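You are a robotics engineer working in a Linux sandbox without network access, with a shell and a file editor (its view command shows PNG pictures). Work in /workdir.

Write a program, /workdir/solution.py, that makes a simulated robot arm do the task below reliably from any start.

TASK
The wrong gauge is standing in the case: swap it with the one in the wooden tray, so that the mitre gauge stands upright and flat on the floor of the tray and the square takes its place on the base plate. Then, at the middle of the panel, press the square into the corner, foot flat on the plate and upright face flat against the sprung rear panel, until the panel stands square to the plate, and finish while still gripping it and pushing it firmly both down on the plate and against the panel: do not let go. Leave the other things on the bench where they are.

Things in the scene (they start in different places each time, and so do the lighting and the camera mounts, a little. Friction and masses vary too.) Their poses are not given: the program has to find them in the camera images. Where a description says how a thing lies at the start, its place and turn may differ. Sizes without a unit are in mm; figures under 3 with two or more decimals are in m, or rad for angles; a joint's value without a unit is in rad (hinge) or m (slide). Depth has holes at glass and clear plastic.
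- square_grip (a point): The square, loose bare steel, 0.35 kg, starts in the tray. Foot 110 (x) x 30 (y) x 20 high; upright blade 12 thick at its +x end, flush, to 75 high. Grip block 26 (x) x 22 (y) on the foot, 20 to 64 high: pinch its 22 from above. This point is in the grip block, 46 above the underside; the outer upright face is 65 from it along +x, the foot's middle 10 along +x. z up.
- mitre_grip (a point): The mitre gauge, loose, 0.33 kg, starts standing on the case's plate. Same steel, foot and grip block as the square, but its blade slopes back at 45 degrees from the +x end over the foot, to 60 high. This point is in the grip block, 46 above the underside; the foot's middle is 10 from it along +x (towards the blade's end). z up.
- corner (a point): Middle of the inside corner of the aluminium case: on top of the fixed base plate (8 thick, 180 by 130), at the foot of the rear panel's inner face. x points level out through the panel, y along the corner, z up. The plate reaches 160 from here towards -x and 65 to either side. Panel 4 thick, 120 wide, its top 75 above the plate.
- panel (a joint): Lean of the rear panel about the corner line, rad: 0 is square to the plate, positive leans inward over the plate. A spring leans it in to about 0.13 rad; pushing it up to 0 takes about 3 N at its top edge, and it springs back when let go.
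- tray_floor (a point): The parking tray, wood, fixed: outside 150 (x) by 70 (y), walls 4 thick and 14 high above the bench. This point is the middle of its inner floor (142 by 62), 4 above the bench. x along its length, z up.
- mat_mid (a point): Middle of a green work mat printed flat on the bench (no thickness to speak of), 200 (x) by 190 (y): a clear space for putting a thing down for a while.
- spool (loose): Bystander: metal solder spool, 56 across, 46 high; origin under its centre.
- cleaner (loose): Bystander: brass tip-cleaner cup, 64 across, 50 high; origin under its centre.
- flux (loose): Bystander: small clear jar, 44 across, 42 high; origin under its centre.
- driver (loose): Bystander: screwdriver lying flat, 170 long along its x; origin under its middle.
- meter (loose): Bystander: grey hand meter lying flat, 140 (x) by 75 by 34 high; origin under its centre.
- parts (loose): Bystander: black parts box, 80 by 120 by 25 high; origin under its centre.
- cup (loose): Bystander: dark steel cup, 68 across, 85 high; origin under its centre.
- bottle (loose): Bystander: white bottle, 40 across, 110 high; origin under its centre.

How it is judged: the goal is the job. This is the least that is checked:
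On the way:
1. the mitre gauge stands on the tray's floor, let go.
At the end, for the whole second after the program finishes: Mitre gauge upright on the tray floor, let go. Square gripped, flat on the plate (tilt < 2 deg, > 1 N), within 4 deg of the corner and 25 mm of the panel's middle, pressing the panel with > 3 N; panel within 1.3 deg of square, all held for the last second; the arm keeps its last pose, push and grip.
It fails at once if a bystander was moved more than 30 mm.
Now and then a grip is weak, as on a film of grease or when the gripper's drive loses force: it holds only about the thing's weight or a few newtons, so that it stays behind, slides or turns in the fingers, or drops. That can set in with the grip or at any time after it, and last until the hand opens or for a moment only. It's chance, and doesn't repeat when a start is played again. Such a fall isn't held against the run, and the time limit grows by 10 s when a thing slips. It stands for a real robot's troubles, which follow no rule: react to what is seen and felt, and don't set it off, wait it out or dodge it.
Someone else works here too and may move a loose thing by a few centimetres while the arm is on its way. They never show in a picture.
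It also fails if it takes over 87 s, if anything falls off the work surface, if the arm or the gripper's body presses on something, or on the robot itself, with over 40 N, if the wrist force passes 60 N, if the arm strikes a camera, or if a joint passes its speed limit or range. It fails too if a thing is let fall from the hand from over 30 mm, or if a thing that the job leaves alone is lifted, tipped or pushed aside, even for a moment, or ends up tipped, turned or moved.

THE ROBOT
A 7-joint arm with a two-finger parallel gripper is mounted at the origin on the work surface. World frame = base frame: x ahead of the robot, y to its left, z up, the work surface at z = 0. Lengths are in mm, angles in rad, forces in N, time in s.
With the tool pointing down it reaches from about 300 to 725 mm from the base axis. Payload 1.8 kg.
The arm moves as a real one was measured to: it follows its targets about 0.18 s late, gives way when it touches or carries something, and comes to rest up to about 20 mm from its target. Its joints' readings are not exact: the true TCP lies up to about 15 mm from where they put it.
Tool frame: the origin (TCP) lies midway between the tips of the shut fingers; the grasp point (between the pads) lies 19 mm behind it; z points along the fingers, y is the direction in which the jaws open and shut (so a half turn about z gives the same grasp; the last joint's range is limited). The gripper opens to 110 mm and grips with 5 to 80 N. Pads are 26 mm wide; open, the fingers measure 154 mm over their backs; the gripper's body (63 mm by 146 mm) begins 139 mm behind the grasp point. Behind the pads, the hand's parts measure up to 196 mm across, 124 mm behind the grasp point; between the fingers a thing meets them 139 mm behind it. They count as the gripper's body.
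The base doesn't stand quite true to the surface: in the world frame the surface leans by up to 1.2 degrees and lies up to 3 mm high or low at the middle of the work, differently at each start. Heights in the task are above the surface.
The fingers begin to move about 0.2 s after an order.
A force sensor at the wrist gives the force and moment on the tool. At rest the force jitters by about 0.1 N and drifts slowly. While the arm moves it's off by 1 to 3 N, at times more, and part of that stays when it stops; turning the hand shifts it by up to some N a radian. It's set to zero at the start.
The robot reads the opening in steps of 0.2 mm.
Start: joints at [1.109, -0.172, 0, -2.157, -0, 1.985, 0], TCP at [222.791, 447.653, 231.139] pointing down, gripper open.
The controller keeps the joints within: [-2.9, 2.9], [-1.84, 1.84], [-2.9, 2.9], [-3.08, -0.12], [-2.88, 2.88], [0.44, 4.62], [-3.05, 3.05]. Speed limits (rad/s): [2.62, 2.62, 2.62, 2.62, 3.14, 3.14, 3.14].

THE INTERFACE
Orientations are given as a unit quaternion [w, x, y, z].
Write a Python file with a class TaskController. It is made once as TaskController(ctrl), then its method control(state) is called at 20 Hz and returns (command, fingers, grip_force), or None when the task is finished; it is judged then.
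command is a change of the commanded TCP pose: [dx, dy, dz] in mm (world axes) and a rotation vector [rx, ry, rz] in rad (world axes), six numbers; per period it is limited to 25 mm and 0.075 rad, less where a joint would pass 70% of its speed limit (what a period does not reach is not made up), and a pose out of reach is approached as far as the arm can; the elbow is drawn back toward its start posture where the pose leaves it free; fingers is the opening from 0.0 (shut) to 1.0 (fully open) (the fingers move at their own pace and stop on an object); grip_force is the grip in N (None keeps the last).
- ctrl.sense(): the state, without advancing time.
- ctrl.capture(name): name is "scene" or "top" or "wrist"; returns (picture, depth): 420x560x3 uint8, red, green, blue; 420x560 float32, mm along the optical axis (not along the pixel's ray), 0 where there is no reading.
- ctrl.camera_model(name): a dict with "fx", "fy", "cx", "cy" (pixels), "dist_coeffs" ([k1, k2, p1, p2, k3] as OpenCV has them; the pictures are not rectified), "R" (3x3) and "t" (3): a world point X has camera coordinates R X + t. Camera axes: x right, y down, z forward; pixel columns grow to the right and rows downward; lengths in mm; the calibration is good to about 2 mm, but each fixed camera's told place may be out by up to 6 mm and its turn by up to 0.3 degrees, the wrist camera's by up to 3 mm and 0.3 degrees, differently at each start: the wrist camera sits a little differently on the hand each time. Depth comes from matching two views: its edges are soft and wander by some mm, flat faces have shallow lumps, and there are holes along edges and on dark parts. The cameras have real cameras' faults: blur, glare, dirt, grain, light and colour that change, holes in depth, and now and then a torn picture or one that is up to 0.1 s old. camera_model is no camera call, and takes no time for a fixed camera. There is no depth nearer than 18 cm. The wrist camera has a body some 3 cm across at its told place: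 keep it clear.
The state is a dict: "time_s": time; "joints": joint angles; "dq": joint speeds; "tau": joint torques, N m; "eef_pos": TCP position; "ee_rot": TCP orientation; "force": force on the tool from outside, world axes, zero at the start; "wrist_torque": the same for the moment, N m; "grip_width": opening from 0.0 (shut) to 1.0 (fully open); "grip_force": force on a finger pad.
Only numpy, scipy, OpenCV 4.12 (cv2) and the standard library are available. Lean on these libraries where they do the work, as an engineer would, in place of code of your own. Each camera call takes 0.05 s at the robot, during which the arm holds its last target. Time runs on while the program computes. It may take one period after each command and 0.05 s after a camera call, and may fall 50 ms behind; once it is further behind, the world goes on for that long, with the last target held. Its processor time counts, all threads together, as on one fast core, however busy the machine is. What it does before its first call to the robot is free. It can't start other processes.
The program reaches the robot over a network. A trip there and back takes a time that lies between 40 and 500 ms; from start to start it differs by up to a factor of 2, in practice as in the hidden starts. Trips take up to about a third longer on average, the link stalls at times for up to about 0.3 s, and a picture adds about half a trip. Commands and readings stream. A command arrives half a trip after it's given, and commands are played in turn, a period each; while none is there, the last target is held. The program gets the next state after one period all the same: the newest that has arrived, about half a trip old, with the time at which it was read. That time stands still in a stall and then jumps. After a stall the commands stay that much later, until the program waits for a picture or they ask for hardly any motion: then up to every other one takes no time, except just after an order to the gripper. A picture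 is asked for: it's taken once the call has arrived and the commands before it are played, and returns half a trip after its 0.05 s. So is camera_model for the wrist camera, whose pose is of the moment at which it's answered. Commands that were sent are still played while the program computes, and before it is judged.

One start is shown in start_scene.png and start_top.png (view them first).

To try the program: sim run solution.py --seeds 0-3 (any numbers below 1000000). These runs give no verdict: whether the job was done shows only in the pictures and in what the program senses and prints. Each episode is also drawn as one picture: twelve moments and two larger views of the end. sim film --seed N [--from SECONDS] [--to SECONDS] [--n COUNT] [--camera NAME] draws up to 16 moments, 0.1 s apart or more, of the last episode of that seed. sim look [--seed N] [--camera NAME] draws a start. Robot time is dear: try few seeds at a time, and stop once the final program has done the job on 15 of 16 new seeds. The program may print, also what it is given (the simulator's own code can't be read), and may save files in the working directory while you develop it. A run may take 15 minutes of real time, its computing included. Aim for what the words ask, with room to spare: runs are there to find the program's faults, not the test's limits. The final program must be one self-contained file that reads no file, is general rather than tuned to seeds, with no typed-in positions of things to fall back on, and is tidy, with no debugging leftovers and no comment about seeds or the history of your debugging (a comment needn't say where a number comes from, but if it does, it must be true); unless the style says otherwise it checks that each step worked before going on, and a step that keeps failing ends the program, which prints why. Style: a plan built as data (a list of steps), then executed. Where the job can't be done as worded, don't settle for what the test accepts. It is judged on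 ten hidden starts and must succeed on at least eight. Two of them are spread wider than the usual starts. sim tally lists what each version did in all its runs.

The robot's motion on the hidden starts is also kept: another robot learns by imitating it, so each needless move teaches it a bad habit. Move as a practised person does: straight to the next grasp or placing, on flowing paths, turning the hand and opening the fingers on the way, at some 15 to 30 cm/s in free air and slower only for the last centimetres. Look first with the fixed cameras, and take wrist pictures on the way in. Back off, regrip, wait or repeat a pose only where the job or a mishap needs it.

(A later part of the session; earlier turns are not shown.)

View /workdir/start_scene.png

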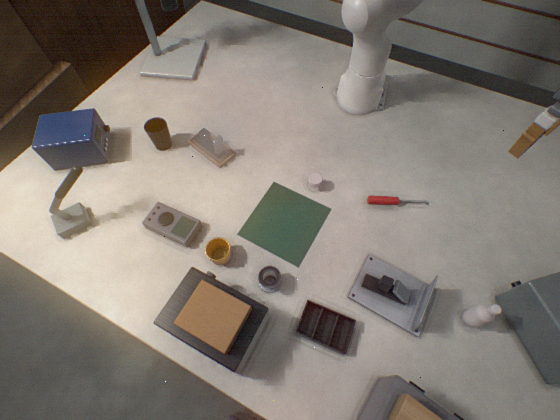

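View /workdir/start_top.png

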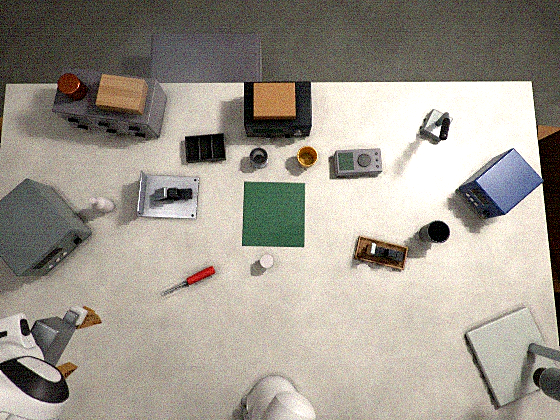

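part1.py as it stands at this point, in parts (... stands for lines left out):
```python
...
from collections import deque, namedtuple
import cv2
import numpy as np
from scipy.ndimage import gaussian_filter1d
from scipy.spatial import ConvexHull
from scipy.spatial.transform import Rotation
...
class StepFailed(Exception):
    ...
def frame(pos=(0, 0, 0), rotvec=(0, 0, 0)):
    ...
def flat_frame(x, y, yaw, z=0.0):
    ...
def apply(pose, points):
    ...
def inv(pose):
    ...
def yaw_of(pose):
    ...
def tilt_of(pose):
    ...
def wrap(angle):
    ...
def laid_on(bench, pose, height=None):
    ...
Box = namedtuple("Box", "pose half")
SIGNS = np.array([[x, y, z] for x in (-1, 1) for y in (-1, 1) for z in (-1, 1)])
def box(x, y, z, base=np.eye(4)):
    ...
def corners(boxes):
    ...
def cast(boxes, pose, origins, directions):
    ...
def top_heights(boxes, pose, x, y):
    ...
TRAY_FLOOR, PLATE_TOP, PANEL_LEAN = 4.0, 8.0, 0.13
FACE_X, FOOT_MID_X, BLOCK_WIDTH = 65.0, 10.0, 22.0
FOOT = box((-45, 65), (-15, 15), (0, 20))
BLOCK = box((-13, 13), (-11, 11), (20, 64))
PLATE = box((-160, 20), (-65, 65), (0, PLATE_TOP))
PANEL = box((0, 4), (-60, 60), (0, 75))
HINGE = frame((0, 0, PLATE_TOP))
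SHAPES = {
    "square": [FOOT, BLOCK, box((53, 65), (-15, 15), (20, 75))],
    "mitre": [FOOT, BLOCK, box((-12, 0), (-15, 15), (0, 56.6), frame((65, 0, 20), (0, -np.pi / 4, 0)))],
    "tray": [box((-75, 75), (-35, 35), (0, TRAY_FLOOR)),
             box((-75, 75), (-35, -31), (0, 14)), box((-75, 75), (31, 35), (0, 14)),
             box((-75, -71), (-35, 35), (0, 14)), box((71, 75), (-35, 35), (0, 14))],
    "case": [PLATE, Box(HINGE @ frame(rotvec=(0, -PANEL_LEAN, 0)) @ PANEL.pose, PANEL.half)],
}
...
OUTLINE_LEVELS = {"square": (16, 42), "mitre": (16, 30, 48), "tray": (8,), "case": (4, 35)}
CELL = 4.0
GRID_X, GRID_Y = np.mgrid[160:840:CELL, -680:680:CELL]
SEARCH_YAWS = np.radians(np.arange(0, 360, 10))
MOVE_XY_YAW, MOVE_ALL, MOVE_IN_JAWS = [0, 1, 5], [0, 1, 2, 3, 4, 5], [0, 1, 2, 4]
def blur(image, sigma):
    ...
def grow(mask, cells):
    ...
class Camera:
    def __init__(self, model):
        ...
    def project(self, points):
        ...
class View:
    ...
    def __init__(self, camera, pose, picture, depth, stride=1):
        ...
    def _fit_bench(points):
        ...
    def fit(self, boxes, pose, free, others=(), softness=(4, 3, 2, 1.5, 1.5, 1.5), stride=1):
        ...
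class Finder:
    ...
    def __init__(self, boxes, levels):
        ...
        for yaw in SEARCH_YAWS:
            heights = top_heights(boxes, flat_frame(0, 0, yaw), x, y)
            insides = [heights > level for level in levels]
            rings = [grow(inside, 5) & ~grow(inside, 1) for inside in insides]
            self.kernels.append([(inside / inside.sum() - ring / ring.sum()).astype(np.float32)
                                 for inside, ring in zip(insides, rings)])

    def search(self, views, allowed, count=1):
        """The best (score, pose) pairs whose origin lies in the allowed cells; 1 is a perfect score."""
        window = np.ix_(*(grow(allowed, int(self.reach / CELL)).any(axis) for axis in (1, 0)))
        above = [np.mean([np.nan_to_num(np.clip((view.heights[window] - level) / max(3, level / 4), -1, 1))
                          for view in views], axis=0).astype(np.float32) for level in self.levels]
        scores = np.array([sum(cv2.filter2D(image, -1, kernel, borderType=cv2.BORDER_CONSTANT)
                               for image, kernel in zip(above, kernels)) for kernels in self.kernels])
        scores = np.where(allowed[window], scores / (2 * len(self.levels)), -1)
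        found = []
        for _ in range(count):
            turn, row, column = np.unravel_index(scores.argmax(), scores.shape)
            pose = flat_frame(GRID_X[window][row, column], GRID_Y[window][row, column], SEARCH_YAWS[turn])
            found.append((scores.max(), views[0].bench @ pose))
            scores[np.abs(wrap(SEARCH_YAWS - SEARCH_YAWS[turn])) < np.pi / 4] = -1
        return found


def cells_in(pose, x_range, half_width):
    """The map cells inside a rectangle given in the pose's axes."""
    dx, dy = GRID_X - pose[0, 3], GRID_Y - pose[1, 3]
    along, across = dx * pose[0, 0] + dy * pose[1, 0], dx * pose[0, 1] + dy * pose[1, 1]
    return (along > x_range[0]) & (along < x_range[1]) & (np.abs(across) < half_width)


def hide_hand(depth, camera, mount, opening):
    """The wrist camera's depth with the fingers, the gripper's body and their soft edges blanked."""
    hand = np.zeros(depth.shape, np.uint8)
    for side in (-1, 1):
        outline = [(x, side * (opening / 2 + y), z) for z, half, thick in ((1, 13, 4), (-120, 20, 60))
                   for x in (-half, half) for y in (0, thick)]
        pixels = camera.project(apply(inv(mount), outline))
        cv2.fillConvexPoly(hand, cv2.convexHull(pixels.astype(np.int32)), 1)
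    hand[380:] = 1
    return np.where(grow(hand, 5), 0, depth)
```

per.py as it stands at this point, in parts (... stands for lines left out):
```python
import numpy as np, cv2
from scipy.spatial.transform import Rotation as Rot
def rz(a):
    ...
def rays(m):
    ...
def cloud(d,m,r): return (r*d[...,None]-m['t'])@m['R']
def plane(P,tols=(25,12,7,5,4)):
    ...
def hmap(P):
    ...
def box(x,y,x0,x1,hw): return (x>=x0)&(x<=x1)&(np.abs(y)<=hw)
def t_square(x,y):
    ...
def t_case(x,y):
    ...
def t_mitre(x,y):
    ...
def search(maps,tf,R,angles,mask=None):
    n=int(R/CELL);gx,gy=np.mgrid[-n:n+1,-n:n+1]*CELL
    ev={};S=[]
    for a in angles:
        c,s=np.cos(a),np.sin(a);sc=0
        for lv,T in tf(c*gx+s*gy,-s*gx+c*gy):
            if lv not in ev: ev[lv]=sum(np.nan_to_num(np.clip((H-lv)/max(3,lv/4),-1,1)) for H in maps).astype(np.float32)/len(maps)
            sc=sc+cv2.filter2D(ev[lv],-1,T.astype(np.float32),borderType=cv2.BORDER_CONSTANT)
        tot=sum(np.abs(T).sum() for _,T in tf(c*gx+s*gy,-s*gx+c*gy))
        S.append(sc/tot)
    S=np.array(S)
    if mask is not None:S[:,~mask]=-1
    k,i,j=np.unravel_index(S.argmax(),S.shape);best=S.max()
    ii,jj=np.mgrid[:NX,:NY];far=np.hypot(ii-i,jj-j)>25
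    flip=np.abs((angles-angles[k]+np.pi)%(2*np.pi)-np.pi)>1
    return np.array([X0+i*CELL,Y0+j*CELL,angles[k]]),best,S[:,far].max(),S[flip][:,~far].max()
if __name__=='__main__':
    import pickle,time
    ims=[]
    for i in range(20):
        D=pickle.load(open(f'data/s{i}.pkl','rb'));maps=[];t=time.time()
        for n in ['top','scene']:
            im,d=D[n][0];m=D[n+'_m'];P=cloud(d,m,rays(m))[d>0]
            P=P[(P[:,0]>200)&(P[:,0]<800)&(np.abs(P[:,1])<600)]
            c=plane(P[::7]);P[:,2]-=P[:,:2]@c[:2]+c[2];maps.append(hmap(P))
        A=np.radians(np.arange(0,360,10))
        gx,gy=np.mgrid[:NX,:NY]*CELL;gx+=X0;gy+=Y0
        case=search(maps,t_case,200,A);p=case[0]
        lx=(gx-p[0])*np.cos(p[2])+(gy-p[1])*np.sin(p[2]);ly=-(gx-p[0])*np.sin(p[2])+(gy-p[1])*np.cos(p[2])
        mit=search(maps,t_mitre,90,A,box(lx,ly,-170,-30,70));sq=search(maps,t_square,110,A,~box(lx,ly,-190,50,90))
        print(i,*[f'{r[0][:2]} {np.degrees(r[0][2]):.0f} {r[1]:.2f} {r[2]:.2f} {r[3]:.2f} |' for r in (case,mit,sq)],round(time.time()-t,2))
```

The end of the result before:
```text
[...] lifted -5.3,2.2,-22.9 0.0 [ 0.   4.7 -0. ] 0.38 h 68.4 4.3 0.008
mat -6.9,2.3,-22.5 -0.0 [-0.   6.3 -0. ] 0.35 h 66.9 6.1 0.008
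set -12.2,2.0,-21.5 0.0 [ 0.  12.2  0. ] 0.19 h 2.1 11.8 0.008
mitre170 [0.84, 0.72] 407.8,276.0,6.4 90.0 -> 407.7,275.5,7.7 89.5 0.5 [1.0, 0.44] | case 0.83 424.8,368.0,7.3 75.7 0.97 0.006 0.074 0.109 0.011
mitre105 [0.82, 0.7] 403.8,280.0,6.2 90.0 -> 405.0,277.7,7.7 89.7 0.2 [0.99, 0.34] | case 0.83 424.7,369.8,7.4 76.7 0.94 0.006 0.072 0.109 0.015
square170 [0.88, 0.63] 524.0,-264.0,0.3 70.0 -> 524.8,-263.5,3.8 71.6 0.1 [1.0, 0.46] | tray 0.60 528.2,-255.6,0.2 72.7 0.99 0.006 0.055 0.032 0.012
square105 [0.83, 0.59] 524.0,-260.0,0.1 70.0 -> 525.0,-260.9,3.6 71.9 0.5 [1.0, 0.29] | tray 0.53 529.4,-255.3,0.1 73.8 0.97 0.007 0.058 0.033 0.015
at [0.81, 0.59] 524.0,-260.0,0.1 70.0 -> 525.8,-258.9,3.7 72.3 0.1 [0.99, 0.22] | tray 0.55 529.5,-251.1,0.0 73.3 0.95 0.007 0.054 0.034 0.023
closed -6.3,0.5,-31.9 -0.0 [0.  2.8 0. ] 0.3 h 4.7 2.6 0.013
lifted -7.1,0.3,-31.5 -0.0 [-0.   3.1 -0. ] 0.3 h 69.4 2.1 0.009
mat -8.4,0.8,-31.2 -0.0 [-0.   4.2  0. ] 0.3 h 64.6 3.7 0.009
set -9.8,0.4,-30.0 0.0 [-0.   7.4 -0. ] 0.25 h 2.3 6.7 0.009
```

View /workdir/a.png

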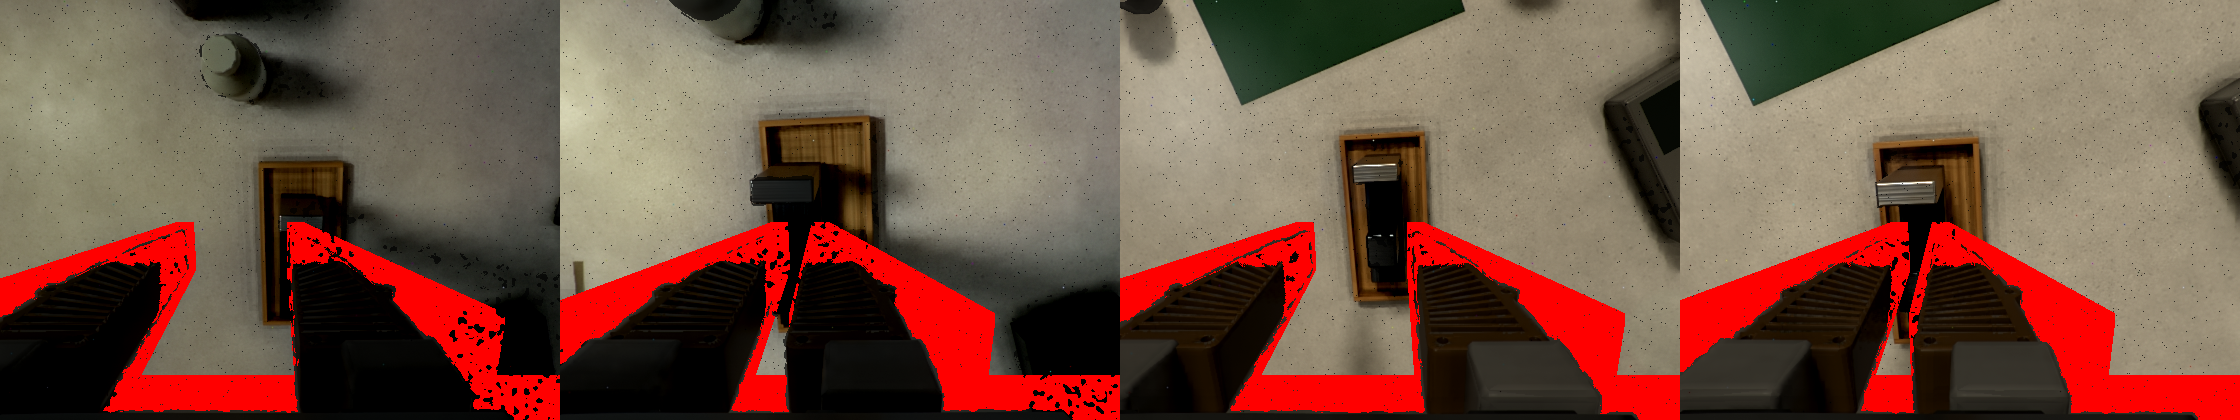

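```bash
cd /workdir; python3 - <<'E'
s=open('part1.py').read()
a=s.index('    def search(self'); b=s.index('def cells_in')
s=s[:a]+'''    def search(self, views, allowed, count=1, yaw=0.0, spread=np.pi):
        """The best (score, pose) pairs with the origin in the allowed cells; 1 is a perfect score."""
        turns = np.flatnonzero(np.abs(wrap(SEARCH_YAWS - yaw)) <= spread)
        yaws = SEARCH_YAWS[turns]
        window = np.ix_(*(grow(allowed, int(self.reach / CELL)).any(axis) for axis in (1, 0)))
        above = [np.mean([np.nan_to_num(np.clip((view.heights[window] - level) / max(3, level / 4), -1, 1))
                          for view in views], axis=0).astype(np.float32) for level in self.levels]
        scores = np.array([sum(cv2.filter2D(image, -1, kernel, borderType=cv2.BORDER_CONSTANT)
                               for image, kernel in zip(above, self.kernels[turn])) for turn in turns])
        scores = np.where(allowed[window], scores / (2 * len(self.levels)), -1)
        found = []
        for _ in range(count):
            turn, row, column = np.unravel_index(scores.argmax(), scores.shape)
            pose = flat_frame(GRID_X[window][row, column], GRID_Y[window][row, column], yaws[turn])
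            found.append((scores.max(), views[0].bench @ pose))
            scores[np.abs(wrap(yaws - yaws[turn])) < np.pi / 4] = -1
        return found


'''+s[b:]
a=s.index('def hide_hand')
s=s[:a]+'''def cells_near(pose, radius):
    return np.hypot(GRID_X - pose[0, 3], GRID_Y - pose[1, 3]) < radius


def hide_hand(depth, camera, mount, opening):
    """The wrist camera's depth with the fingers, the gripper's body and their soft edges blanked."""
    hand = np.zeros(depth.shape, np.uint8)
    for side in (-1, 1):
        outline = [(x, side * (opening / 2 + y), z) for z, half, thick in ((-1, 13, 4), (120, 17, 60))
                   for x in (-half, half) for y in (0, thick)]
        pixels = camera.project(apply(inv(mount), outline))
        cv2.fillConvexPoly(hand, cv2.convexHull(pixels.astype(np.int32)), 1)
    hand[380:] = 1
    hand = grow(hand, 5)
    if opening < 30:
        points = apply(mount, camera.rays[hand] * depth[hand, None])
        hand[hand] = (np.abs(points[:, 1]) > 8) | (points[:, 2] < -20)
    return np.where(hand, 0, depth)


def find_mat(views):
    """The map cells covered by the green mat."""
    greenness = []
    for view in views:
        ground = apply(inv(view.pose) @ view.bench, np.dstack([GRID_X, GRID_Y, 0 * GRID_X]))
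        pixels = ground / ground[..., 2:] @ view.camera.matrix.T
        colour = cv2.remap(blur(view.picture, 1.5), pixels[..., :2].astype(np.float32), None, cv2.INTER_LINEAR)
        colour = (colour + 3) / (np.median(colour[np.abs(view.heights) < 5], axis=0) + 3)
        greenness.append((colour[..., 1] - colour[..., 0]) / (colour[..., 1] + colour[..., 0]))
    green = cv2.morphologyEx((np.mean(greenness, axis=0) > 0.1).astype(np.uint8), cv2.MORPH_OPEN, np.ones((5, 5)))
    _, labels, stats, _ = cv2.connectedComponentsWithStats(green)
    areas = stats[1:, cv2.CC_STAT_AREA] * CELL ** 2
    if not len(areas) or areas.max() < 12000:
        raise StepFailed("the mat was not found")
    return labels == 1 + areas.argmax()


def distance_to(cells):
    return CELL * cv2.distanceTransform((~cells).astype(np.uint8), cv2.DIST_L2, 5)
'''
open('part1.py','w').write(s)
E
cat > part2.py <<'E'


# ---------------------------------------------------------------- moving
# The hand's frame sits at the TCP with z pointing up the fingers. For paths, its pose is written as
# six coordinates: position, tilt about world x and y, and a yaw that follows the last joint's turn.

PERIOD = 0.05
STROKE = 110.0
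TOOL_FLIP = frame(rotvec=(np.pi, 0, 0))
COORD_MM = np.array([1, 1, 1, 250, 250, 250])
LAGS = np.linspace(0.26, 0.40, 8)
CRUISE, APPROACH, CREEP, TOUCH, ACCELERATION = 270.0, 140.0, 40.0, 22.0, 650.0


def to_pose(coords):
    return frame(coords[:3], (coords[3], coords[4], 0)) @ flat_frame(0, 0, coords[5])


def to_coords(pose):
    tilt = np.cross((0, 0, 1), pose[:3, 2]) / np.sinc(tilt_of(pose) / np.pi)
    azimuth = np.arctan2(pose[1, 3], pose[0, 3])
    return np.r_[pose[:3, 3], tilt[:2], azimuth + wrap(yaw_of(frame(rotvec=-tilt) @ pose) - azimuth)]


def last_joint(pose):
    return wrap(np.arctan2(pose[1, 3], pose[0, 3]) - yaw_of(pose))


def raised(coords, height):
    return coords + (0, 0, height, 0, 0, 0)


def timed_path(waypoints, speed, end_speed, rounding):
    """Coordinates for each period along the waypoints, with rounded corners and limited acceleration."""
    waypoints = np.array(waypoints) * COORD_MM
    along = np.r_[0, np.cumsum(np.linalg.norm(np.diff(waypoints, axis=0), axis=1) + 1e-3)]
    samples = np.linspace(0, along[-1], max(int(along[-1]), 8))
    path = np.array([np.interp(samples, along, column) for column in waypoints.T]).T
    sigma = min(rounding, len(samples) / 4)
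    pad = int(4 * sigma) + 1
    path = np.pad(path, ((pad, pad), (0, 0)), "reflect", reflect_type="odd")
    path = gaussian_filter1d(path, sigma, axis=0)[pad:-pad]
    lengths = np.linalg.norm(np.diff(path, axis=0), axis=1) + 1e-6
    along = np.r_[0, np.cumsum(lengths)]
    bend = np.linalg.norm(np.gradient(np.gradient(path, along, axis=0), along, axis=0), axis=1)
    squared = np.minimum(speed ** 2, 1.5 * ACCELERATION / (bend + 1e-6))
    squared[[0, -1]] = 0, end_speed ** 2
    ramp = 2 * ACCELERATION * along
    squared = np.minimum(np.minimum.accumulate(squared - ramp) + ramp,
                         np.minimum.accumulate((squared + ramp)[::-1])[::-1] - ramp)
    speeds = np.sqrt(np.maximum(squared, 0)) + 1e-3
    times = np.r_[0, np.cumsum(2 * lengths / (speeds[1:] + speeds[:-1]))]
    ticks = np.linspace(0, times[-1], int(times[-1] / PERIOD) + 2)[1:]
    return np.array([np.interp(ticks, times, column) for column in path.T]).T / COORD_MM


class Arm:
    """Streams targets to the robot, adding an offset that makes up for the arm's sag and friction."""

    def __init__(self, state):
        self.forces, self.trail, self.sent = deque(maxlen=6), deque(maxlen=4), deque(maxlen=20)
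        self.read(state)
        self.target, self.offset, self.velocity = self.coords.copy(), np.zeros(6), np.zeros(6)
        self.commanded = self.pose
        self.opening, self.grip = STROKE, GRIP_FORCE
        self.corrected = np.ones(6)
        self.watch = None

    def read(self, state):
        self.time, self.width = state["time_s"], state["grip_width"] * STROKE
        self.pad_force = state["grip_force"]
        self.pose = frame(state["eef_pos"], Rotation.from_quat(np.roll(state["ee_rot"], -1)).as_rotvec()) @ TOOL_FLIP
        self.coords = to_coords(self.pose)
        self.fresh = not self.trail or self.time > self.trail[-1][0]
        if self.fresh:
            self.trail.append((self.time, self.coords))
            self.forces.append(np.array(state["force"]))

    def force(self, samples=2):
        return np.mean(list(self.forces)[-samples:], axis=0)

    def motion(self):
        """The hand's measured velocity in mm/s."""
        (then, before), (now, after) = self.trail[0], self.trail[-1]
        return (after - before)[:3] / max(now - then, PERIOD)

    def _update_offset(self):
        if not self.fresh or len(self.sent) < 8:
            return
        times, commands = (np.array(column) for column in zip(*self.sent))
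        earlier = np.array([np.interp(self.time - LAGS, times, column) for column in commands.T]).T
        surplus = earlier - self.coords - self.offset
        surplus = surplus[np.linalg.norm(surplus * COORD_MM, axis=1).argmin()]
        trust = 1 / (1 + (np.linalg.norm(self.motion()) / 120) ** 2)
        self.offset += 0.3 * trust * self.corrected * np.clip(surplus, -8 / COORD_MM, 8 / COORD_MM)
        limit = np.array([35, 35, 35, 0.06, 0.06, 0.06])
        self.offset = np.clip(self.offset, -limit, limit)

    def step(self, target):
        """Send one period's command."""
        self._update_offset()
        self.velocity, self.target = (target - self.target) / PERIOD, np.array(target)
        self.sent.append((self.time, self.target + self.offset))
        pose = to_pose(self.target + self.offset)
        turn = cv2.Rodrigues(pose[:3, :3] @ self.commanded[:3, :3].T)[0].ravel()
        command = np.r_[pose[:3, 3] - self.commanded[:3, 3], turn]
        self.commanded = pose
        yield command, self.opening / STROKE, self.grip
        if self.watch:
            self.watch()

    def follow(self, waypoints, speed, end_speed=0.0, rounding=8):
        for coords in timed_path([self.target, *waypoints], speed, end_speed, rounding):
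            yield from self.step(coords)

    def glide(self, velocity, seconds, until=lambda: False):
        """Move the target at a steady velocity; returns whether the condition came true in time."""
        for _ in range(int(round(seconds / PERIOD))):
            if until():
                return True
            yield from self.step(self.target + np.r_[velocity, 0, 0, 0] * PERIOD)
        return until()

    def hold(self, seconds, until=lambda: False):
        return (yield from self.glide(np.zeros(3), seconds, until))

    def brake(self):
        while np.linalg.norm(self.velocity * COORD_MM) > 30:
            yield from self.step(self.target + 0.55 * self.velocity * PERIOD)


# ---------------------------------------------------------------- the job

GRIP_FORCE, OPENING = 50.0, 76.0
GRASP = frame((0, 0, 31))
PAD_CENTRE = frame((0, 0, 19))
HALF_TURN = flat_frame(0, 0, np.pi)
CLEARANCE, STAND_OFF = 28.0, 24.0
PUSH_PANEL, PUSH_PLATE = 13.0, 13.0
GOOD_FIT = 0.75


class Job:
    """What is known of the bench, and the actions that the plan's steps are made of."""

    def __init__(self, ctrl, finders):
        self.ctrl, self.finders = ctrl, finders
        self.arm = Arm(ctrl.sense())
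        self.cameras = {name: Camera(ctrl.camera_model(name)) for name in ("top", "scene", "wrist")}
        self.mount = inv(self.arm.pose) @ self.cameras["wrist"].pose
        self.poses, self.sightings = {}, {"tray": [], "case": []}
        self.bench = self.mat = self.clutter = None
        self.held = self.in_hand = self.free_force = None

    # -- looking

    def fixed_views(self):
        return [View(self.cameras[name], self.cameras[name].pose, *self.ctrl.capture(name))
                for name in ("top", "scene")]

    def wrist_view(self):
        picture, depth = self.ctrl.capture("wrist")
        self.arm.read(self.ctrl.sense())
        camera = self.cameras["wrist"]
        depth = hide_hand(depth, camera, self.mount, max(self.arm.width, BLOCK_WIDTH))
        view = View(camera, self.arm.pose @ self.mount, picture, depth, stride=2)
        # The joints misread the hand's tilt, which shifts whatever is seen far below the fingers.
        drop = (inv(view.bench) @ self.arm.pose)[2, 3] - GRASP[2, 3]
        shift = frame((view.bench[:3, 2] - self.bench[:3, 2]) * drop)
        view.pose, view.bench = shift @ view.pose, shift @ view.bench
        return view

    def around(self, view, name):
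        """The other known things, as a background for fitting the named one."""
        others = []
        for other, pose in self.poses.items():
            if other == self.held:
                pose = view.pose @ inv(self.mount) @ self.in_hand
            elif other in self.sightings:
                pose = laid_on(view.bench, pose, 0)
            if other != name and np.linalg.norm((pose - view.pose)[:2, 3]) < 280:
                others.append((SHAPES[other], pose))
        return others

    def sight_gauge(self, view, name):
        """Find a free gauge in a wrist view, first where it should be; returns whether it was found."""
        guess = self.poses[name]
        for radius, spread, count in ((60, 0.6, 1), (130, np.pi, 3)):
            fits = [view.fit(SHAPES[name], pose @ frame((0, 0, 4)), MOVE_ALL, self.around(view, name))
                    for score, pose in self.finders[name].search([view], cells_near(guess, radius), count,
                                                                 yaw_of(guess), spread) if score > 0.25]
            pose, agreement = max(fits, key=lambda fit: fit[1], default=(guess, 0))
            if agreement > GOOD_FIT:
                flat = tilt_of(inv(view.bench) @ pose) < 0.05
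                self.poses[name] = laid_on(view.bench, pose) if flat else pose
                return True
        return False

    def sight_fixture(self, view, name):
        """Refine the tray's or the case's pose, as the median of its sightings in wrist views."""
        seen, pose = self.sightings[name], self.poses[name]
        if not seen:
            pose = self.finders[name].search([view], cells_near(pose, 45), 1, yaw_of(pose), 0.4)[0][1]
        pose, agreement = view.fit(SHAPES[name], laid_on(view.bench, pose, 0), MOVE_XY_YAW,
                                   self.around(view, name), stride=2)
        if agreement > GOOD_FIT:
            turn = wrap(yaw_of(pose) - yaw_of(self.poses[name]))
            seen.append((*pose[:2, 3], yaw_of(self.poses[name]) + turn))
        if seen:
            self.poses[name] = flat_frame(*np.median(seen, axis=0), pose[2, 3])
        self.poses[name] = laid_on(view.bench, self.poses[name], 0)

    def sight_held(self, view):
        """Measure how the gauge sits between the fingers; returns whether it was seen there."""
        hand = view.pose @ inv(self.mount)
        best = (self.in_hand, 0.0)
        for sink, turn in ((0, 0), (10, 0), (0, 0.2), (10, 0.3), (20, 0.15), (5, 0.5), (20, 0.5), (0, -0.2), (0, -0.45)):
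            start = hand @ PAD_CENTRE @ frame((0, 0, -sink), (0, turn, 0)) @ inv(PAD_CENTRE) @ self.in_hand
            pose, agreement = view.fit(SHAPES[self.held], start, MOVE_IN_JAWS, self.around(view, self.held),
                                       softness=(6, 4, 3, 2, 2, 2, 2, 2))
            best = max(best, (inv(hand) @ pose, agreement), key=lambda fit: fit[1])
            if agreement > 0.85:
                break
        if best[1] > GOOD_FIT:
            self.in_hand = best[0]
        return best[1] > GOOD_FIT

    def fixture_under(self, pose):
        for name, x_range, half_width in (("tray", (-80, 80), 40), ("case", (-175, 20), 75)):
            x, y, _ = (inv(self.poses[name]) @ pose)[:3, 3]
            if x_range[0] < x < x_range[1] and abs(y) < half_width:
                return name
        return None

    def fixture_cells(self, margin):
        return (cells_in(self.poses["case"], (-160 - margin, 20 + margin), 65 + margin)
                | cells_in(self.poses["tray"], (-75 - margin, 75 + margin), 35 + margin))

    # -- planning

    def obstacles(self):
        """Points (x, y, height above the bench) on everything that a path has to clear."""
        heights = cv2.dilate(self.clutter, np.ones((7, 7)))
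        for name, pose in self.poses.items():
            if name != self.held:
                for b in SHAPES[name]:
                    points = apply(inv(self.bench) @ pose, corners([b]))
                    cells = np.rint((points[:, 1::-1] - (GRID_Y.min(), GRID_X.min())) / CELL).astype(np.int32)
                    mask = cv2.fillConvexPoly(np.zeros(heights.shape, np.uint8), cv2.convexHull(cells), 1)
                    heights = np.maximum(heights, mask * corners([b])[:, 2].max() + mask * PLATE_TOP * (name not in self.sightings))
        return np.c_[GRID_X[heights > 0], GRID_Y[heights > 0], heights[heights > 0]]

    def travel(self, goal):
        """Arc over whatever is in the way, and arrive above the goal sinking slowly."""
        start, lead = self.arm.target, []
        if self.held:
            load = apply(self.in_hand, corners(SHAPES[self.held]))
            low, high = load.min(0) - (10, 25, 0), load.max(0) + (10, 25, 0)
            in_case = apply(inv(self.poses["case"]) @ to_pose(start), load)
            if np.abs(in_case[:, 1]).min() < 65 and in_case[:, 2].min() < 70 and -18 < in_case[:, 0].max() < 10:
                start = start + np.r_[self.poses["case"][:3, :3] @ (-18 - in_case[:, 0].max(), 0, 6), 0, 0, 0]
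                lead = [start]
        else:
            low, high = np.array([-30, -70, 0]), np.array([30, 70, 0])
        span = np.linalg.norm(((goal - start) * COORD_MM)[[0, 1, 3, 4, 5]])
        shares = np.linspace(0, 1, int(span / 8) + 2)
        line = start + shares[:, None] * (goal - start)
        points = self.obstacles()
        dx, dy = points[:, 0] - line[:, :1], points[:, 1] - line[:, 1:2]
        cos, sin = np.cos(line[:, 5:]), np.sin(line[:, 5:])
        along, across = cos * dx + sin * dy, cos * dy - sin * dx
        under = (along > low[0]) & (along < high[0]) & (across > low[1]) & (across < high[1])
        ground = apply(self.bench, line[:, :3] * (1, 1, 0))[:, 2]
        needed = ground + (under * points[:, 2]).max(axis=1) + CLEARANCE - low[2]
        needed[0], needed[-1] = max(needed[0], start[2], ground[0] + 40 - low[2]), max(needed[-1], goal[2] + 18)
        hull = ConvexHull(np.c_[np.r_[shares, 0, 1], np.r_[needed, -1e3, -1e3]]).vertices
        line[:, 2] = needed
        route = lead + list(line[np.sort(hull[hull < len(shares)])]) + [goal]
        yield from self.arm.follow(route, CRUISE, CREEP, rounding=18)
        yield from self.arm.glide((0, 0, -CREEP), 0.45, lambda: np.linalg.norm(self.arm.motion()[:2]) < 25
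                                  and self.arm.motion()[2] > -90)

    def parking_spot(self):
        """A pose on the mat with room for the square and the fingers, clear of the mitre gauge's way."""
        yaw = yaw_of(self.poses["square"])
        room, inside = distance_to((self.clutter > 0) | self.fixture_cells(0)), distance_to(~self.mat)
        rows, columns = np.nonzero(self.mat)

        def least(distances, offsets):
            shifts = np.rint(apply(flat_frame(0, 0, yaw), offsets)[:, :2] / CELL).astype(int)
            return np.min([distances[np.clip(rows + i, 0, len(GRID_X) - 1), columns + j] for i, j in shifts], axis=0)

        foot = [(x, y, 0) for x in (-45, -15, 10, 35, 65) for y in (-15, 15)]
        room = least(room, foot + [(0, -40, 0), (0, 40, 0)])
        places = np.c_[GRID_X[self.mat], GRID_Y[self.mat]]
        start, end = self.poses["mitre"][:2, 3], self.poses["tray"][:2, 3]
        normal = np.array([start[1] - end[1], end[0] - start[0]]) / np.linalg.norm(end - start)
        merit = (6 * np.minimum(room, 40) + 4 * np.minimum(least(inside, foot), 16)
                 + 1.5 * np.minimum(np.abs((places - start) @ normal), 75)
                 - 0.5 * np.linalg.norm(places - places.mean(0), axis=1))
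        if room[merit.argmax()] < 10:
            raise StepFailed("there is no room on the mat")
        return self.bench @ flat_frame(*places[merit.argmax()], yaw)

    def destination(self, place):
        """The pose that the held gauge is to take at the named place."""
        if place == "plate":
            return self.poses["case"] @ frame((-FACE_X - STAND_OFF, 0, PLATE_TOP))
        if place == "mat":
            return self.spot
        tray = self.poses["tray"]
        return min((tray @ turn @ frame((-FOOT_MID_X, 0, TRAY_FLOOR)) for turn in (np.eye(4), HALF_TURN)),
                   key=lambda pose: self.turning_cost(pose @ inv(self.in_hand)))

    def turning_cost(self, hand):
        return abs(to_coords(hand)[5] - self.arm.target[5]) + 10 * (abs(last_joint(hand)) > 2.9)

    def grasp_for(self, name, place):
        """Of the two equal grasps, the one that needs least turning and suits the last joint throughout."""
        def cost(grasp):
            later = last_joint(self.destination(place) @ grasp) if place == "plate" else 0
            return self.turning_cost(self.poses[name] @ grasp) + 10 * (abs(later) > 2.9)
        return min((GRASP, GRASP @ HALF_TURN), key=cost)

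    # -- feeling

    def watch(self, limit):
        """From now on, fail if the gauge leaves the fingers or the hand meets more than this force."""
        reference = self.arm.force(4)

        def check():
            if self.held and self.arm.width < BLOCK_WIDTH - 8:
                name, self.held = self.held, None
                self.poses[name] = laid_on(self.bench, self.arm.pose @ self.in_hand, 0)
                raise StepFailed(f"the {name} slipped out of the fingers")
            if np.linalg.norm(self.arm.force() - reference) > limit:
                raise StepFailed("the hand ran into something")
        self.arm.watch = check

    def touch_down(self, depth):
        """Sink until the bench takes the gauge's weight; returns whether it did within this depth."""
        arm = self.arm
        arm.corrected[2] = 0
        yield from arm.glide((0, 0, -TOUCH), 0.25)
        self.free_force = np.array([*arm.force(4)[:2], self.carried_force])
        touched = yield from arm.glide((0, 0, -TOUCH), depth / TOUCH,
                                       lambda: arm.force(3)[2] - self.free_force[2] > 2.2 and arm.motion()[2] > -15)
        arm.corrected[:2] = 0
        return touched

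    def press_with(self, force, seconds, until):
        """Steer the target until the hand pushes with this force, given in the case's axes."""
        axes = self.poses["case"][:3, :3]
        for _ in range(int(seconds / PERIOD)):
            shortfall = force - self.push()
            if until(shortfall):
                return True
            velocity = axes @ np.clip(2.2 * shortfall, -30, 30) * self.arm.fresh
            yield from self.arm.glide(velocity, PERIOD)
        return False

    def push(self):
        """The force that the hand puts on its surroundings, in the case's axes."""
        return (self.free_force - self.arm.force()) @ self.poses["case"][:3, :3]

    def let_go(self):
        arm = self.arm
        self.poses[self.held] = arm.pose @ self.in_hand
        self.held, arm.watch, arm.opening = None, None, OPENING
        yield from arm.hold(0.25)
        arm.corrected[:] = 1

    # -- the plan's actions

    def survey(self):
        """Find the case, the tray, both gauges, the mat and the clutter with the fixed cameras."""
        views = self.fixed_views()
        self.bench = frame(np.mean([view.bench[:3, 3] for view in views], axis=0),
                           np.mean([to_coords(view.bench)[3:] * (1, 1, 0) for view in views], axis=0))
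        radius = np.hypot(GRID_X, GRID_Y)
        reach = (radius > 280) & (radius < 800) & (GRID_X > 240) & (GRID_X < 760) & (np.abs(GRID_Y) < 560)

        def find(name, allowed, least):
            score, pose = self.finders[name].search(views, allowed)[0]
            if score < least:
                raise StepFailed(f"the {name} was not found")
            self.poses[name] = laid_on(self.bench, pose, 0)
            return pose

        case = find("case", reach, 0.4)
        find("mitre", cells_in(case, (-185, -40), 80), 0.35)
        square = find("square", reach & ~cells_in(case, (-190, 50), 90), 0.4)
        self.poses["tray"] = laid_on(self.bench, square @ frame((FOOT_MID_X, 0, 0)), 0)
        self.mat = find_mat(views)
        heights = np.nan_to_num(np.fmin(*(cv2.dilate(np.nan_to_num(view.heights, nan=-1), np.ones((2, 2)))
                                          for view in views)))
        heights = np.nan_to_num(np.fmin(views[0].heights, views[1].heights))
        solid = cv2.morphologyEx(((heights > 10) & (heights < 140)).astype(np.uint8), cv2.MORPH_OPEN, np.ones((2, 2)))
        self.clutter = heights * solid * ~self.fixture_cells(22)
        self.spot = self.parking_spot()
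        yield from ()

    def pick(self, name, place):
        """Grasp a gauge, correcting the approach from a wrist picture taken on the way in."""
        arm = self.arm
        arm.opening = OPENING
        self.watch(14)
        for _ in range(3):
            hover = laid_on(self.bench, self.poses[name], 100) @ self.grasp_for(name, place)
            yield from self.travel(to_coords(hover))
            view = self.wrist_view()
            if not self.sight_gauge(view, name):
                continue
            grasp = self.grasp_for(name, place)
            goal = to_coords(self.poses[name] @ grasp)
            if np.linalg.norm((goal - arm.target)[:2]) < 55 and abs(goal[5] - arm.target[5]) < 0.7:
                break
        else:
            raise StepFailed(f"the {name} is not to be seen standing where it was")
        above = to_coords(self.poses[name] @ frame((0, 0, 50)) @ grasp)
        self.watch(9)
        yield from arm.follow([above, goal], APPROACH, rounding=12)
        arrived = lambda: np.abs(((arm.coords + np.r_[0.15 * arm.motion(), 0, 0, 0] - goal)[:3])).max() < 3
        yield from arm.hold(0.9, arrived)
        arm.watch, arm.opening = None, 0.0
        yield from arm.hold(0.1)
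        fixture = self.fixture_under(self.poses[name])
        if fixture:
            self.sight_fixture(view, fixture)
        arm.corrected[:] = 0
        yield from arm.hold(1.2, lambda: arm.width < BLOCK_WIDTH + 1 and arm.pad_force > 5)
        arm.corrected[:] = 1
        view = self.wrist_view()
        if not BLOCK_WIDTH - 6 < arm.width < BLOCK_WIDTH + 2:
            raise StepFailed(f"the fingers did not close on the {name}'s grip block")
        self.held = name
        offset = (inv(arm.pose) @ self.poses[name])[:3, 3] * (1, 0, 1)
        self.in_hand = frame(offset) @ inv(frame(rotvec=(0, 0, yaw_of(grasp))))
        if not self.sight_held(view) or abs(self.in_hand[0, 3]) > 10:
            self.held = None
            raise StepFailed(f"the {name} is not seated between the fingers")
        if fixture:
            self.sight_fixture(view, fixture)

    def set_down(self, name, place):
        """Carry the held gauge to a place and stand it there, still gripped."""
        arm = self.arm
        self.watch(16)
        yield from self.travel(raised(to_coords(self.destination(place) @ inv(self.in_hand)), 42))
        view = self.wrist_view()
        if not self.sight_held(view):
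            raise StepFailed(f"the {name} is not to be seen in the fingers")
        if place == "mat":
            self.spot = laid_on(view.bench, self.spot, 0)
        else:
            self.sight_fixture(view, "tray" if place == "tray" else "case")
        self.carried_force = arm.force(4)[2]
        goal = to_coords(self.destination(place) @ inv(self.in_hand))
        gap = arm.target[2] - goal[2]
        self.watch(12)
        yield from arm.follow([raised(goal, max(gap - 8, 18)), raised(goal, 5)], APPROACH, TOUCH)
        if not (yield from self.touch_down(30)):
            raise StepFailed(f"the {name} did not touch down")
        if arm.coords[2] - goal[2] > 6.5:
            raise StepFailed(f"the {name} came down on top of something")

    def release(self, name, place):
        """Open the fingers and see that the gauge stands where it should."""
        goal = self.destination(place)
        yield from self.let_go()
        yield from self.arm.hold(0.6, lambda: self.arm.width > BLOCK_WIDTH + 4)
        view = self.wrist_view()
        if not self.sight_gauge(view, name):
            raise StepFailed(f"the {name} is not to be seen after letting go")
        standing = inv(view.bench) @ self.poses[name]
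        if tilt_of(standing) > 0.01 or standing[2, 3] > TRAY_FLOOR + 4:
            raise StepFailed(f"the {name} does not stand flat")
        if place == "tray":
            foot = apply(inv(self.poses["tray"]) @ self.poses[name], corners([FOOT]))
            if (np.abs(foot[:, :2]) > (73, 33)).any():
                raise StepFailed(f"the {name} is not inside the tray")

    def press(self, name):
        """Slide the square into the corner, then build up the push on the panel and on the plate."""
        arm, case = self.arm, self.poses["case"]
        pitch = np.arcsin(self.in_hand[2, 0])
        if abs(pitch) > 0.1 or abs(self.in_hand[0, 3]) > 10 or self.in_hand[2, 3] < -42:
            raise StepFailed("the square has shifted in the fingers")
        self.watch(35)
        keep_grip, floor = arm.watch, arm.coords[2]

        def face():
            return (inv(case) @ arm.pose @ self.in_hand @ frame((FACE_X, 0, 0)))[0, 3]

        def check():
            keep_grip()
            if face() > 8 or arm.coords[2] < floor - 6:
                raise StepFailed("the fingers slid on the square")
        arm.watch = check
        yield from arm.glide(45 * case[:3, 0], (8 - face()) / 45, lambda: self.push()[0] > 9)
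        seated = yield from self.press_with(np.array([PUSH_PANEL, 0, -5]), 5, lambda shortfall: shortfall[0] < 3
                                            and face() > -6 and np.linalg.norm(arm.motion()) < 3)
        if not seated:
            raise StepFailed("the square did not reach the corner")
        firm = yield from self.press_with(np.array([PUSH_PANEL, 0, -PUSH_PLATE]), 5,
                                          lambda shortfall: np.abs(shortfall).max() < 1.8)
        if not firm:
            raise StepFailed("the push did not build up")

    def confirm(self, name):
        """See that the square sits in the corner and feel that the push holds."""
        arm = self.arm
        yield from arm.hold(0.2)
        view = self.wrist_view()
        if not self.sight_held(view):
            raise StepFailed("the square is not to be seen in the fingers")
        square = inv(laid_on(view.bench, self.poses["case"], PLATE_TOP)) @ arm.pose @ self.in_hand
        gap, side, _ = apply(square, (FACE_X, 0, 0))
        push = self.push()
        print(f"square: {-gap:.1f} mm from the corner, {side:.1f} mm from the middle, "
              f"turned {np.degrees(yaw_of(square)):.1f} deg, tilted {np.degrees(tilt_of(square)):.1f} deg, "
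              f"pushed {push[0]:.1f} N to the panel and {-push[2]:.1f} N down")

    def recover(self):
        """After a failed step: stop, ease off, and put down whatever is still in the hand."""
        arm = self.arm
        arm.watch = None
        yield from arm.brake()
        arm.corrected[:] = 1
        if self.held:
            yield from self.let_go()
        arm.opening = OPENING
        yield from arm.hold(0.2)


# A step that fails is followed by Job.recover, and the plan goes on from the step named by retry.
Step = namedtuple("Step", "name action arguments retry")
PLAN = [
    Step("survey the bench", Job.survey, (), "survey the bench"),
    Step("take the square from the tray", Job.pick, ("square", "mat"), "take the square from the tray"),
    Step("stand it on the mat", Job.set_down, ("square", "mat"), "take the square from the tray"),
    Step("leave it on the mat", Job.release, ("square", "mat"), "take the square from the tray"),
    Step("take the mitre gauge", Job.pick, ("mitre", "tray"), "take the mitre gauge"),
    Step("stand it in the tray", Job.set_down, ("mitre", "tray"), "take the mitre gauge"),
    Step("leave it in the tray", Job.release, ("mitre", "tray"), "take the mitre gauge"),
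    Step("take the square again", Job.pick, ("square", "plate"), "take the square again"),
    Step("stand it on the plate", Job.set_down, ("square", "plate"), "take the square again"),
    Step("press it into the corner", Job.press, ("square",), "take the square again"),
    Step("confirm the press", Job.confirm, ("square",), "take the square again"),
]
ATTEMPTS = 4


class TaskController:
    def __init__(self, ctrl):
        finders = {name: Finder(SHAPES[name], OUTLINE_LEVELS[name]) for name in SHAPES}
        self.job = Job(ctrl, finders)
        self.commands = self.execute(PLAN)

    def control(self, state):
        self.job.arm.read(state)
        return next(self.commands, None)

    def execute(self, plan):
        names = [step.name for step in plan]
        failures = dict.fromkeys(names, 0)
        index = 0
        while index < len(plan):
            step = plan[index]
            try:
                yield from step.action(self.job, *step.arguments)
                index += 1
            except StepFailed as reason:
                failures[step.name] += 1
                print(f"{self.job.arm.time:.1f} s: '{step.name}' failed: {reason}")
                if failures[step.name] == ATTEMPTS:
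                    print(f"giving up: '{step.name}' failed {ATTEMPTS} times")
                    return
                yield from self.job.recover()
                index = names.index(step.retry)
        print(f"done after {self.job.arm.time:.1f} s")
E
cat > devtail.py <<'E'

# ---- development wrapper
import pickle as _pk, time as _tm, inspect as _in
_T=TaskController
np.set_printoptions(precision=1,suppress=True,linewidth=200)
def _s(p): return f'{p[0,3]:.1f},{p[1,3]:.1f},{p[2,3]:.1f} r={np.degrees(to_coords(p)[3:])}'
_ev=[];_pics=[];_J=[None]
def _say(*a): _ev.append(f'{_J[0].arm.time:6.2f} '+' '.join(str(x) for x in a))
_fit=View.fit
def _f(self,boxes,pose,free,*a,**k):
    r=_fit(self,boxes,pose,free,*a,**k);nm=[n for n in SHAPES if SHAPES[n] is boxes] or ['?']
    if free is MOVE_IN_JAWS: _say('  held',nm[0],_s(inv(self.pose@inv(_J[0].mount))@r[0]),f'{r[1]:.2f}')
    else: _say('  fit',nm[0],_s(r[0]),'h',f'{(inv(self.bench)@r[0])[2,3]:.1f} tilt {np.degrees(tilt_of(inv(self.bench)@r[0])):.1f} ag {r[1]:.2f}')
    return r
View.fit=_f
_wv=Job.wrist_view
def _w(self,*a):
    v=_wv(self,*a);h=inv(v.bench)@self.arm.pose
    _say('pic v',self.arm.motion(),'hand',_s(self.arm.pose),'above',f'{h[2,3]:.1f} benchz {self.arm.pose[2,3]-h[2,3]:.1f}','tilt',np.degrees(to_coords(h)[3:5]))
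    _pics.append((self.arm.time,v.picture,v.depth,v.pose,v.bench,self.held,self.in_hand,dict(self.poses),self.arm.width));return v
Job.wrist_view=_w
class TaskController(_T):
    def __init__(s,c):
        super().__init__(c);_J[0]=s.job;s.log=[]
    def control(s,st):
        try: r=super().control(st)
        except Exception:
            s.dump();raise
        a=s.job.arm
        g=s.commands;nm=[]
        while g is not None and getattr(g,'gi_frame',None) is not None: nm.append(g.gi_code.co_name);g=g.gi_yieldfrom
        s.log.append((a.time,a.target.copy(),a.offset.copy(),a.coords.copy(),np.array(st['force']),a.width,a.pad_force,'/'.join(nm[1:-1]),st['joints'],st['wrist_torque']))
        if r is None or len(s.log)%400==0: s.dump(r is None)
        return r
    def dump(s,end=True):
        if not hasattr(s,'fn'): s.fn='/workdir/data/r_%d.pkl'%(_tm.time()*1e6);print(s.fn)
        if end:
            j=s.job;_pk.dump(dict(log=s.log,ev=_ev,pics=_pics,mount=j.mount,cam=(j.cameras['wrist'].matrix,j.cameras['wrist'].distortion),bench=j.bench,clutter=j.clutter,mat=j.mat,poses=j.poses),open(s.fn,'wb'))
E
cat > go.sh <<'E'
#!/bin/bash
cd /workdir; cat solution.py devtail.py > dev.py; sim run dev.py --seeds $1 > run.log
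python3 - <<'P'
import re,os
for l in open('run.log'):
    m=re.match(r'seed (\d+):',l)
    if m: s=m[1]
    if '.pkl' in l and os.path.exists(l.strip()): os.rename(l.strip(),f'data/run{s}.pkl')
    elif 'drawn' not in l and 'printed:' not in l: print(l.replace('(forces smoothed over 0.04 s; joint_speed as a share of its limit)',''),end='')
P
E
cat > show.py <<'E'
import pickle,sys,numpy as np
D=pickle.load(open(f'data/run{sys.argv[1]}.pkl','rb'))
if len(sys.argv)==2: print('\n'.join(D['ev']))
else:
    a,b,k=float(sys.argv[2]),float(sys.argv[3]),int(sys.argv[4]);f=lambda v,n=1:' '.join(f'{x:5.{n}f}' for x in v)
    for t,tg,of,c,F,w,pf,nm,*_ in [l for l in D['log'] if a<=l[0]<=b][::k]:
        print(f'{t:5.2f}',f(c[:3],0),'|e',f((c-tg)[:3]),f(np.degrees(c-tg)[3:]),'|o',f(of[:3],0),f(np.degrees(of[3:])),'|F',f(F),f'|{w:.1f} {pf:.0f}',nm)
E
chmod +x go.sh; cat part1.py part2.py > solution.py; ./go.sh 1-2; python3 show.py 1; python3 show.py 2
```

```text
seed 1: ran (33.5 s, 0.72 s of it while the program computed)
  peaks : {'wrist_N': 16.4, 'joint_speed': 0.33}
    square: -2.9 mm from the corner, -7.4 mm from the middle, turned -0.1 deg, tilted 1.5 deg, pushed 13.4 N to the panel and 13.0 N down
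    done after 32.2 s
seed 2: ran (31.62 s, 0.59 s of it while the program computed)
  peaks : {'wrist_N': 21.18, 'joint_speed': 0.28}
    square: -1.7 mm from the corner, -1.4 mm from the middle, turned -0.4 deg, tilted 0.5 deg, pushed 15.4 N to the panel and 16.8 N down
    done after 30.3 s
2 run
  3.29 pic v [ -7.1  21.8 -40.3] hand 555.2,341.5,113.0 r=[-0.7  1.3 80. ] above 108.3 benchz 4.7 tilt [0.1 1.6]
  3.29   fit square 568.2,328.6,8.2 r=[-0.3 -0.2 85.7] h 3.3 tilt 0.6 ag 0.99
  4.88   fit tray 573.2,344.8,4.7 r=[-0.8 -0.3 87.4] h 0.0 tilt 0.0 ag 0.99
  5.44 pic v [ 0.5 -0.2  0.1] hand 570.6,331.1,38.5 r=[-0.6 -0.4 86.3] above 32.5 benchz 5.9 tilt [ 0.3 -0. ]
  5.44   held square -4.7,1.7,-28.7 r=[0.  0.3 0. ] 0.98
  5.44   fit tray 573.0,343.5,5.7 r=[-0.9 -0.3 86.9] h 0.0 tilt 0.0 ag 1.00
  7.75 pic v [ -1.2  18.9 -36.3] hand 502.2,5.9,58.7 r=[ 0.3  0.8 80.4] above 55.5 benchz 3.2 tilt [1.7 0.7]
  7.75   held square -4.5,1.7,-28.7 r=[-0.   0.2  0. ] 0.98
  9.17 pic v [16.9 -6.1 -9. ] hand 513.8,4.8,31.9 r=[-1.1 -0.4 80. ] above 27.3 benchz 4.7 tilt [ 0.3 -0.5]
  9.17   fit square 508.0,1.4,3.8 r=[-0.8 -0.3 80.5] h -0.9 tilt 0.7 ag 0.98
 11.77 pic v [ 17.6  20.  -53.6] hand 614.3,-327.9,107.3 r=[-0.1  2.  99.7] above 103.0 benchz 4.3 tilt [1.7 1. ]
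 11.77   fit mitre 609.1,-347.7,12.1 r=[-2.3  0.3 95.5] h 7.2 tilt 0.8 ag 0.99
 12.67   fit case 577.3,-262.6,2.8 r=[ -1.8   1.  105.8] h 0.0 tilt 0.0 ag 0.98
 13.18 pic v [-1.3 -3.5 -1.8] hand 612.8,-342.8,42.0 r=[-0.7  0.9 96.2] above 36.0 benchz 6.0 tilt [ 1.2 -0.1]
 13.18   held mitre -6.7,2.1,-27.8 r=[-0.   1.7  0. ] 0.98
 13.18   fit case 577.3,-263.7,4.0 r=[ -1.9   1.  105.8] h -0.0 tilt 0.0 ag 0.96
 17.12 pic v [ 21.7 -23.2 -49.7] hand 570.5,333.2,67.8 r=[ 0.1  0.1 86.8] above 64.7 benchz 3.1 tilt [1.2 0.5]
 17.12   held mitre -6.8,1.8,-27.8 r=[-0.   1.5  0. ] 0.99
 17.12   fit tray 574.0,341.6,3.0 r=[-1.1 -0.4 84.8] h -0.0 tilt 0.0 ag 0.98
 18.59 pic v [11.   0.2 -4.8] hand 580.6,339.9,35.6 r=[ 0.2 -1.1 86.6] above 30.9 benchz 4.7 tilt [ 1.  -0.6]
 18.59   fit mitre 575.9,333.8,8.2 r=[-1.  -0.9 86.3] h 3.4 tilt 0.5 ag 0.98
 21.27 pic v [ -1.4   9.8 -33.8] hand 500.8,3.6,117.3 r=[ 0.4  1.3 80.5] above 113.3 benchz 4.0 tilt [1.7 1.3]
 21.27   fit square 506.9,0.9,3.6 r=[-1.2  0.  81.1] h -0.4 tilt 0.2 ag 1.00
 23.18 pic v [ 1.2 -0.5 -0.1] hand 507.6,1.6,32.9 r=[-1.2  0.  81.9] above 26.7 benchz 6.2 tilt [ 0.  -0.2]
 23.18   held square 0.6,1.7,-27.1 r=[ 0.  -0.2  0. ] 0.99
 25.88 pic v [ 19.8  -9.9 -14.9] hand 604.6,-343.6,69.2 r=[ -2.1   1.7 105.8] above 62.8 benchz 6.4 tilt [-0.1  1.1]
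 25.88   held square 0.7,1.7,-27.2 r=[ 0.  -0.1  0. ] 0.98
 25.88   fit case 579.0,-265.6,3.9 r=[ -2.    0.6 105.9] h 0.0 tilt 0.0 ag 0.97
 32.17 pic v [ 0.3 -0.1 -0.4] hand 604.1,-322.5,40.7 r=[ -2.3   0.2 105.7] above 35.0 benchz 5.7 tilt [-0.6 -0.7]
 32.17   held square 3.1,1.9,-27.5 r=[ 0.  -2.2  0. ] 0.93
  4.74 pic v [ 14.4   9.5 -48.7] hand 519.4,-239.3,114.6 r=[ 0.3  0.7 70.1] above 116.7 benchz -2.1 tilt [0.8 1.3]
  4.74   fit square 525.9,-258.0,1.7 r=[-0.2 -0.8 71.6] h 3.6 tilt 0.4 ag 1.00
  5.69   fit tray 528.5,-251.5,-1.9 r=[-0.5 -0.5 72.4] h 0.0 tilt 0.0 ag 1.00
  6.20 pic v [ 1.   1.9 -4.4] hand 528.1,-257.4,29.6 r=[ 0.  -0.2 71.3] above 29.7 benchz -0.1 tilt [0.4 0.3]
  6.20   held square -2.0,-0.4,-25.6 r=[-0.   0.2  0. ] 0.99
  6.20   fit tray 527.6,-251.6,-0.1 r=[-0.4 -0.6 71.8] h -0.0 tilt 0.0 ag 0.99
  8.26 pic v [  6.7 -11.2 -41.8] hand 543.9,-7.0,59.5 r=[ 1.4  0.1 70.2] above 60.6 benchz -1.1 tilt [1.9 1.3]
  8.26   held square -2.1,-0.4,-25.5 r=[-0.   0.3  0. ] 0.99
  9.60 pic v [18.3  4.9  0.6] hand 555.4,-6.7,28.5 r=[-0.2 -1.9 70. ] above 25.4 benchz 3.1 tilt [ 0.2 -0.7]
  9.60   fit square 552.3,-9.5,2.4 r=[-0.4 -1.4 70.3] h -0.7 tilt 0.3 ag 0.99
 12.35 pic v [  7.2  -5.3 -46.7] hand 391.1,278.5,126.4 r=[ 0.2 -0.2 89.9] above 125.0 benchz 1.4 tilt [-0.2  1.5]
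 12.35   fit mitre 405.0,278.4,9.5 r=[-0.  -1.9 89.1] h 7.8 tilt 0.6 ag 0.99
 13.70   fit case 422.5,371.2,3.0 r=[ 0.5 -1.7 76.1] h -0.0 tilt 0.0 ag 0.98
 14.20 pic v [-0.8 -0.7 -0.8] hand 403.1,278.7,38.4 r=[ 0.5 -1.5 89.2] above 32.4 benchz 5.9 tilt [-0.  0.]
 14.20   held mitre 0.0,-0.4,-24.5 r=[-0.   0.2  0. ] 0.99
 14.20   fit case 420.1,372.1,7.2 r=[ 0.5 -1.5 76.5] h 0.0 tilt 0.0 ag 0.96
 17.40 pic v [ 12.7  14.  -34.7] hand 516.9,-250.9,63.4 r=[-0.5  0.7 72.6] above 64.9 benchz -1.5 tilt [0.  1.3]
 17.40   held mitre -0.0,-0.3,-24.6 r=[-0.   0.5  0. ] 0.99
 17.40   fit tray 529.3,-251.1,-1.3 r=[-0.5 -0.6 72.4] h 0.0 tilt 0.0 ag 1.00
 18.77 pic v [19.5  2.6  4.7] hand 531.0,-259.3,29.4 r=[ 0.3 -1.5 72.3] above 29.3 benchz 0.0 tilt [ 0.9 -0.9]
 18.77   fit mitre 528.1,-260.0,3.7 r=[-0.9 -0.8 72.3] h 3.7 tilt 0.4 ag 0.99
 21.21 pic v [-14.5  -8.3 -46.9] hand 543.6,-5.6,124.6 r=[ 1.2  0.5 70.5] above 126.3 benchz -1.7 tilt [1.8 1.7]
 21.21   fit square 551.2,-13.2,-1.9 r=[-0.3 -1.2 69.3] h -0.5 tilt 0.4 ag 1.00
 22.66 pic v [ 1.4 -0.2  0.4] hand 548.9,-13.1,24.6 r=[-0.7 -0.8 69.3] above 21.3 benchz 3.3 tilt [-0.3  0.2]
 22.66   held square 4.3,-0.1,-21.9 r=[-0.  -0.6 -0. ] 0.99
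 24.97 pic v [  8.3  -7.3 -38.2] hand 395.3,268.0,74.5 r=[-0.8 -1.  76. ] above 71.9 benchz 2.6 tilt [-1.4  0.6]
 24.97   held square 4.1,-0.2,-21.9 r=[-0.  -0.4 -0. ] 0.99
 24.97   fit case 422.0,371.6,4.3 r=[ 0.6 -1.6 76.2] h 0.0 tilt 0.0 ag 0.97
 30.29 pic v [ 0.  -0.1 -0.5] hand 405.5,305.1,36.2 r=[-0.2 -1.  75.8] above 29.7 benchz 6.5 tilt [-0.8  0.5]
 30.29   held square 5.0,-0.5,-21.9 r=[-0.  -1.3  0. ] 0.99
```

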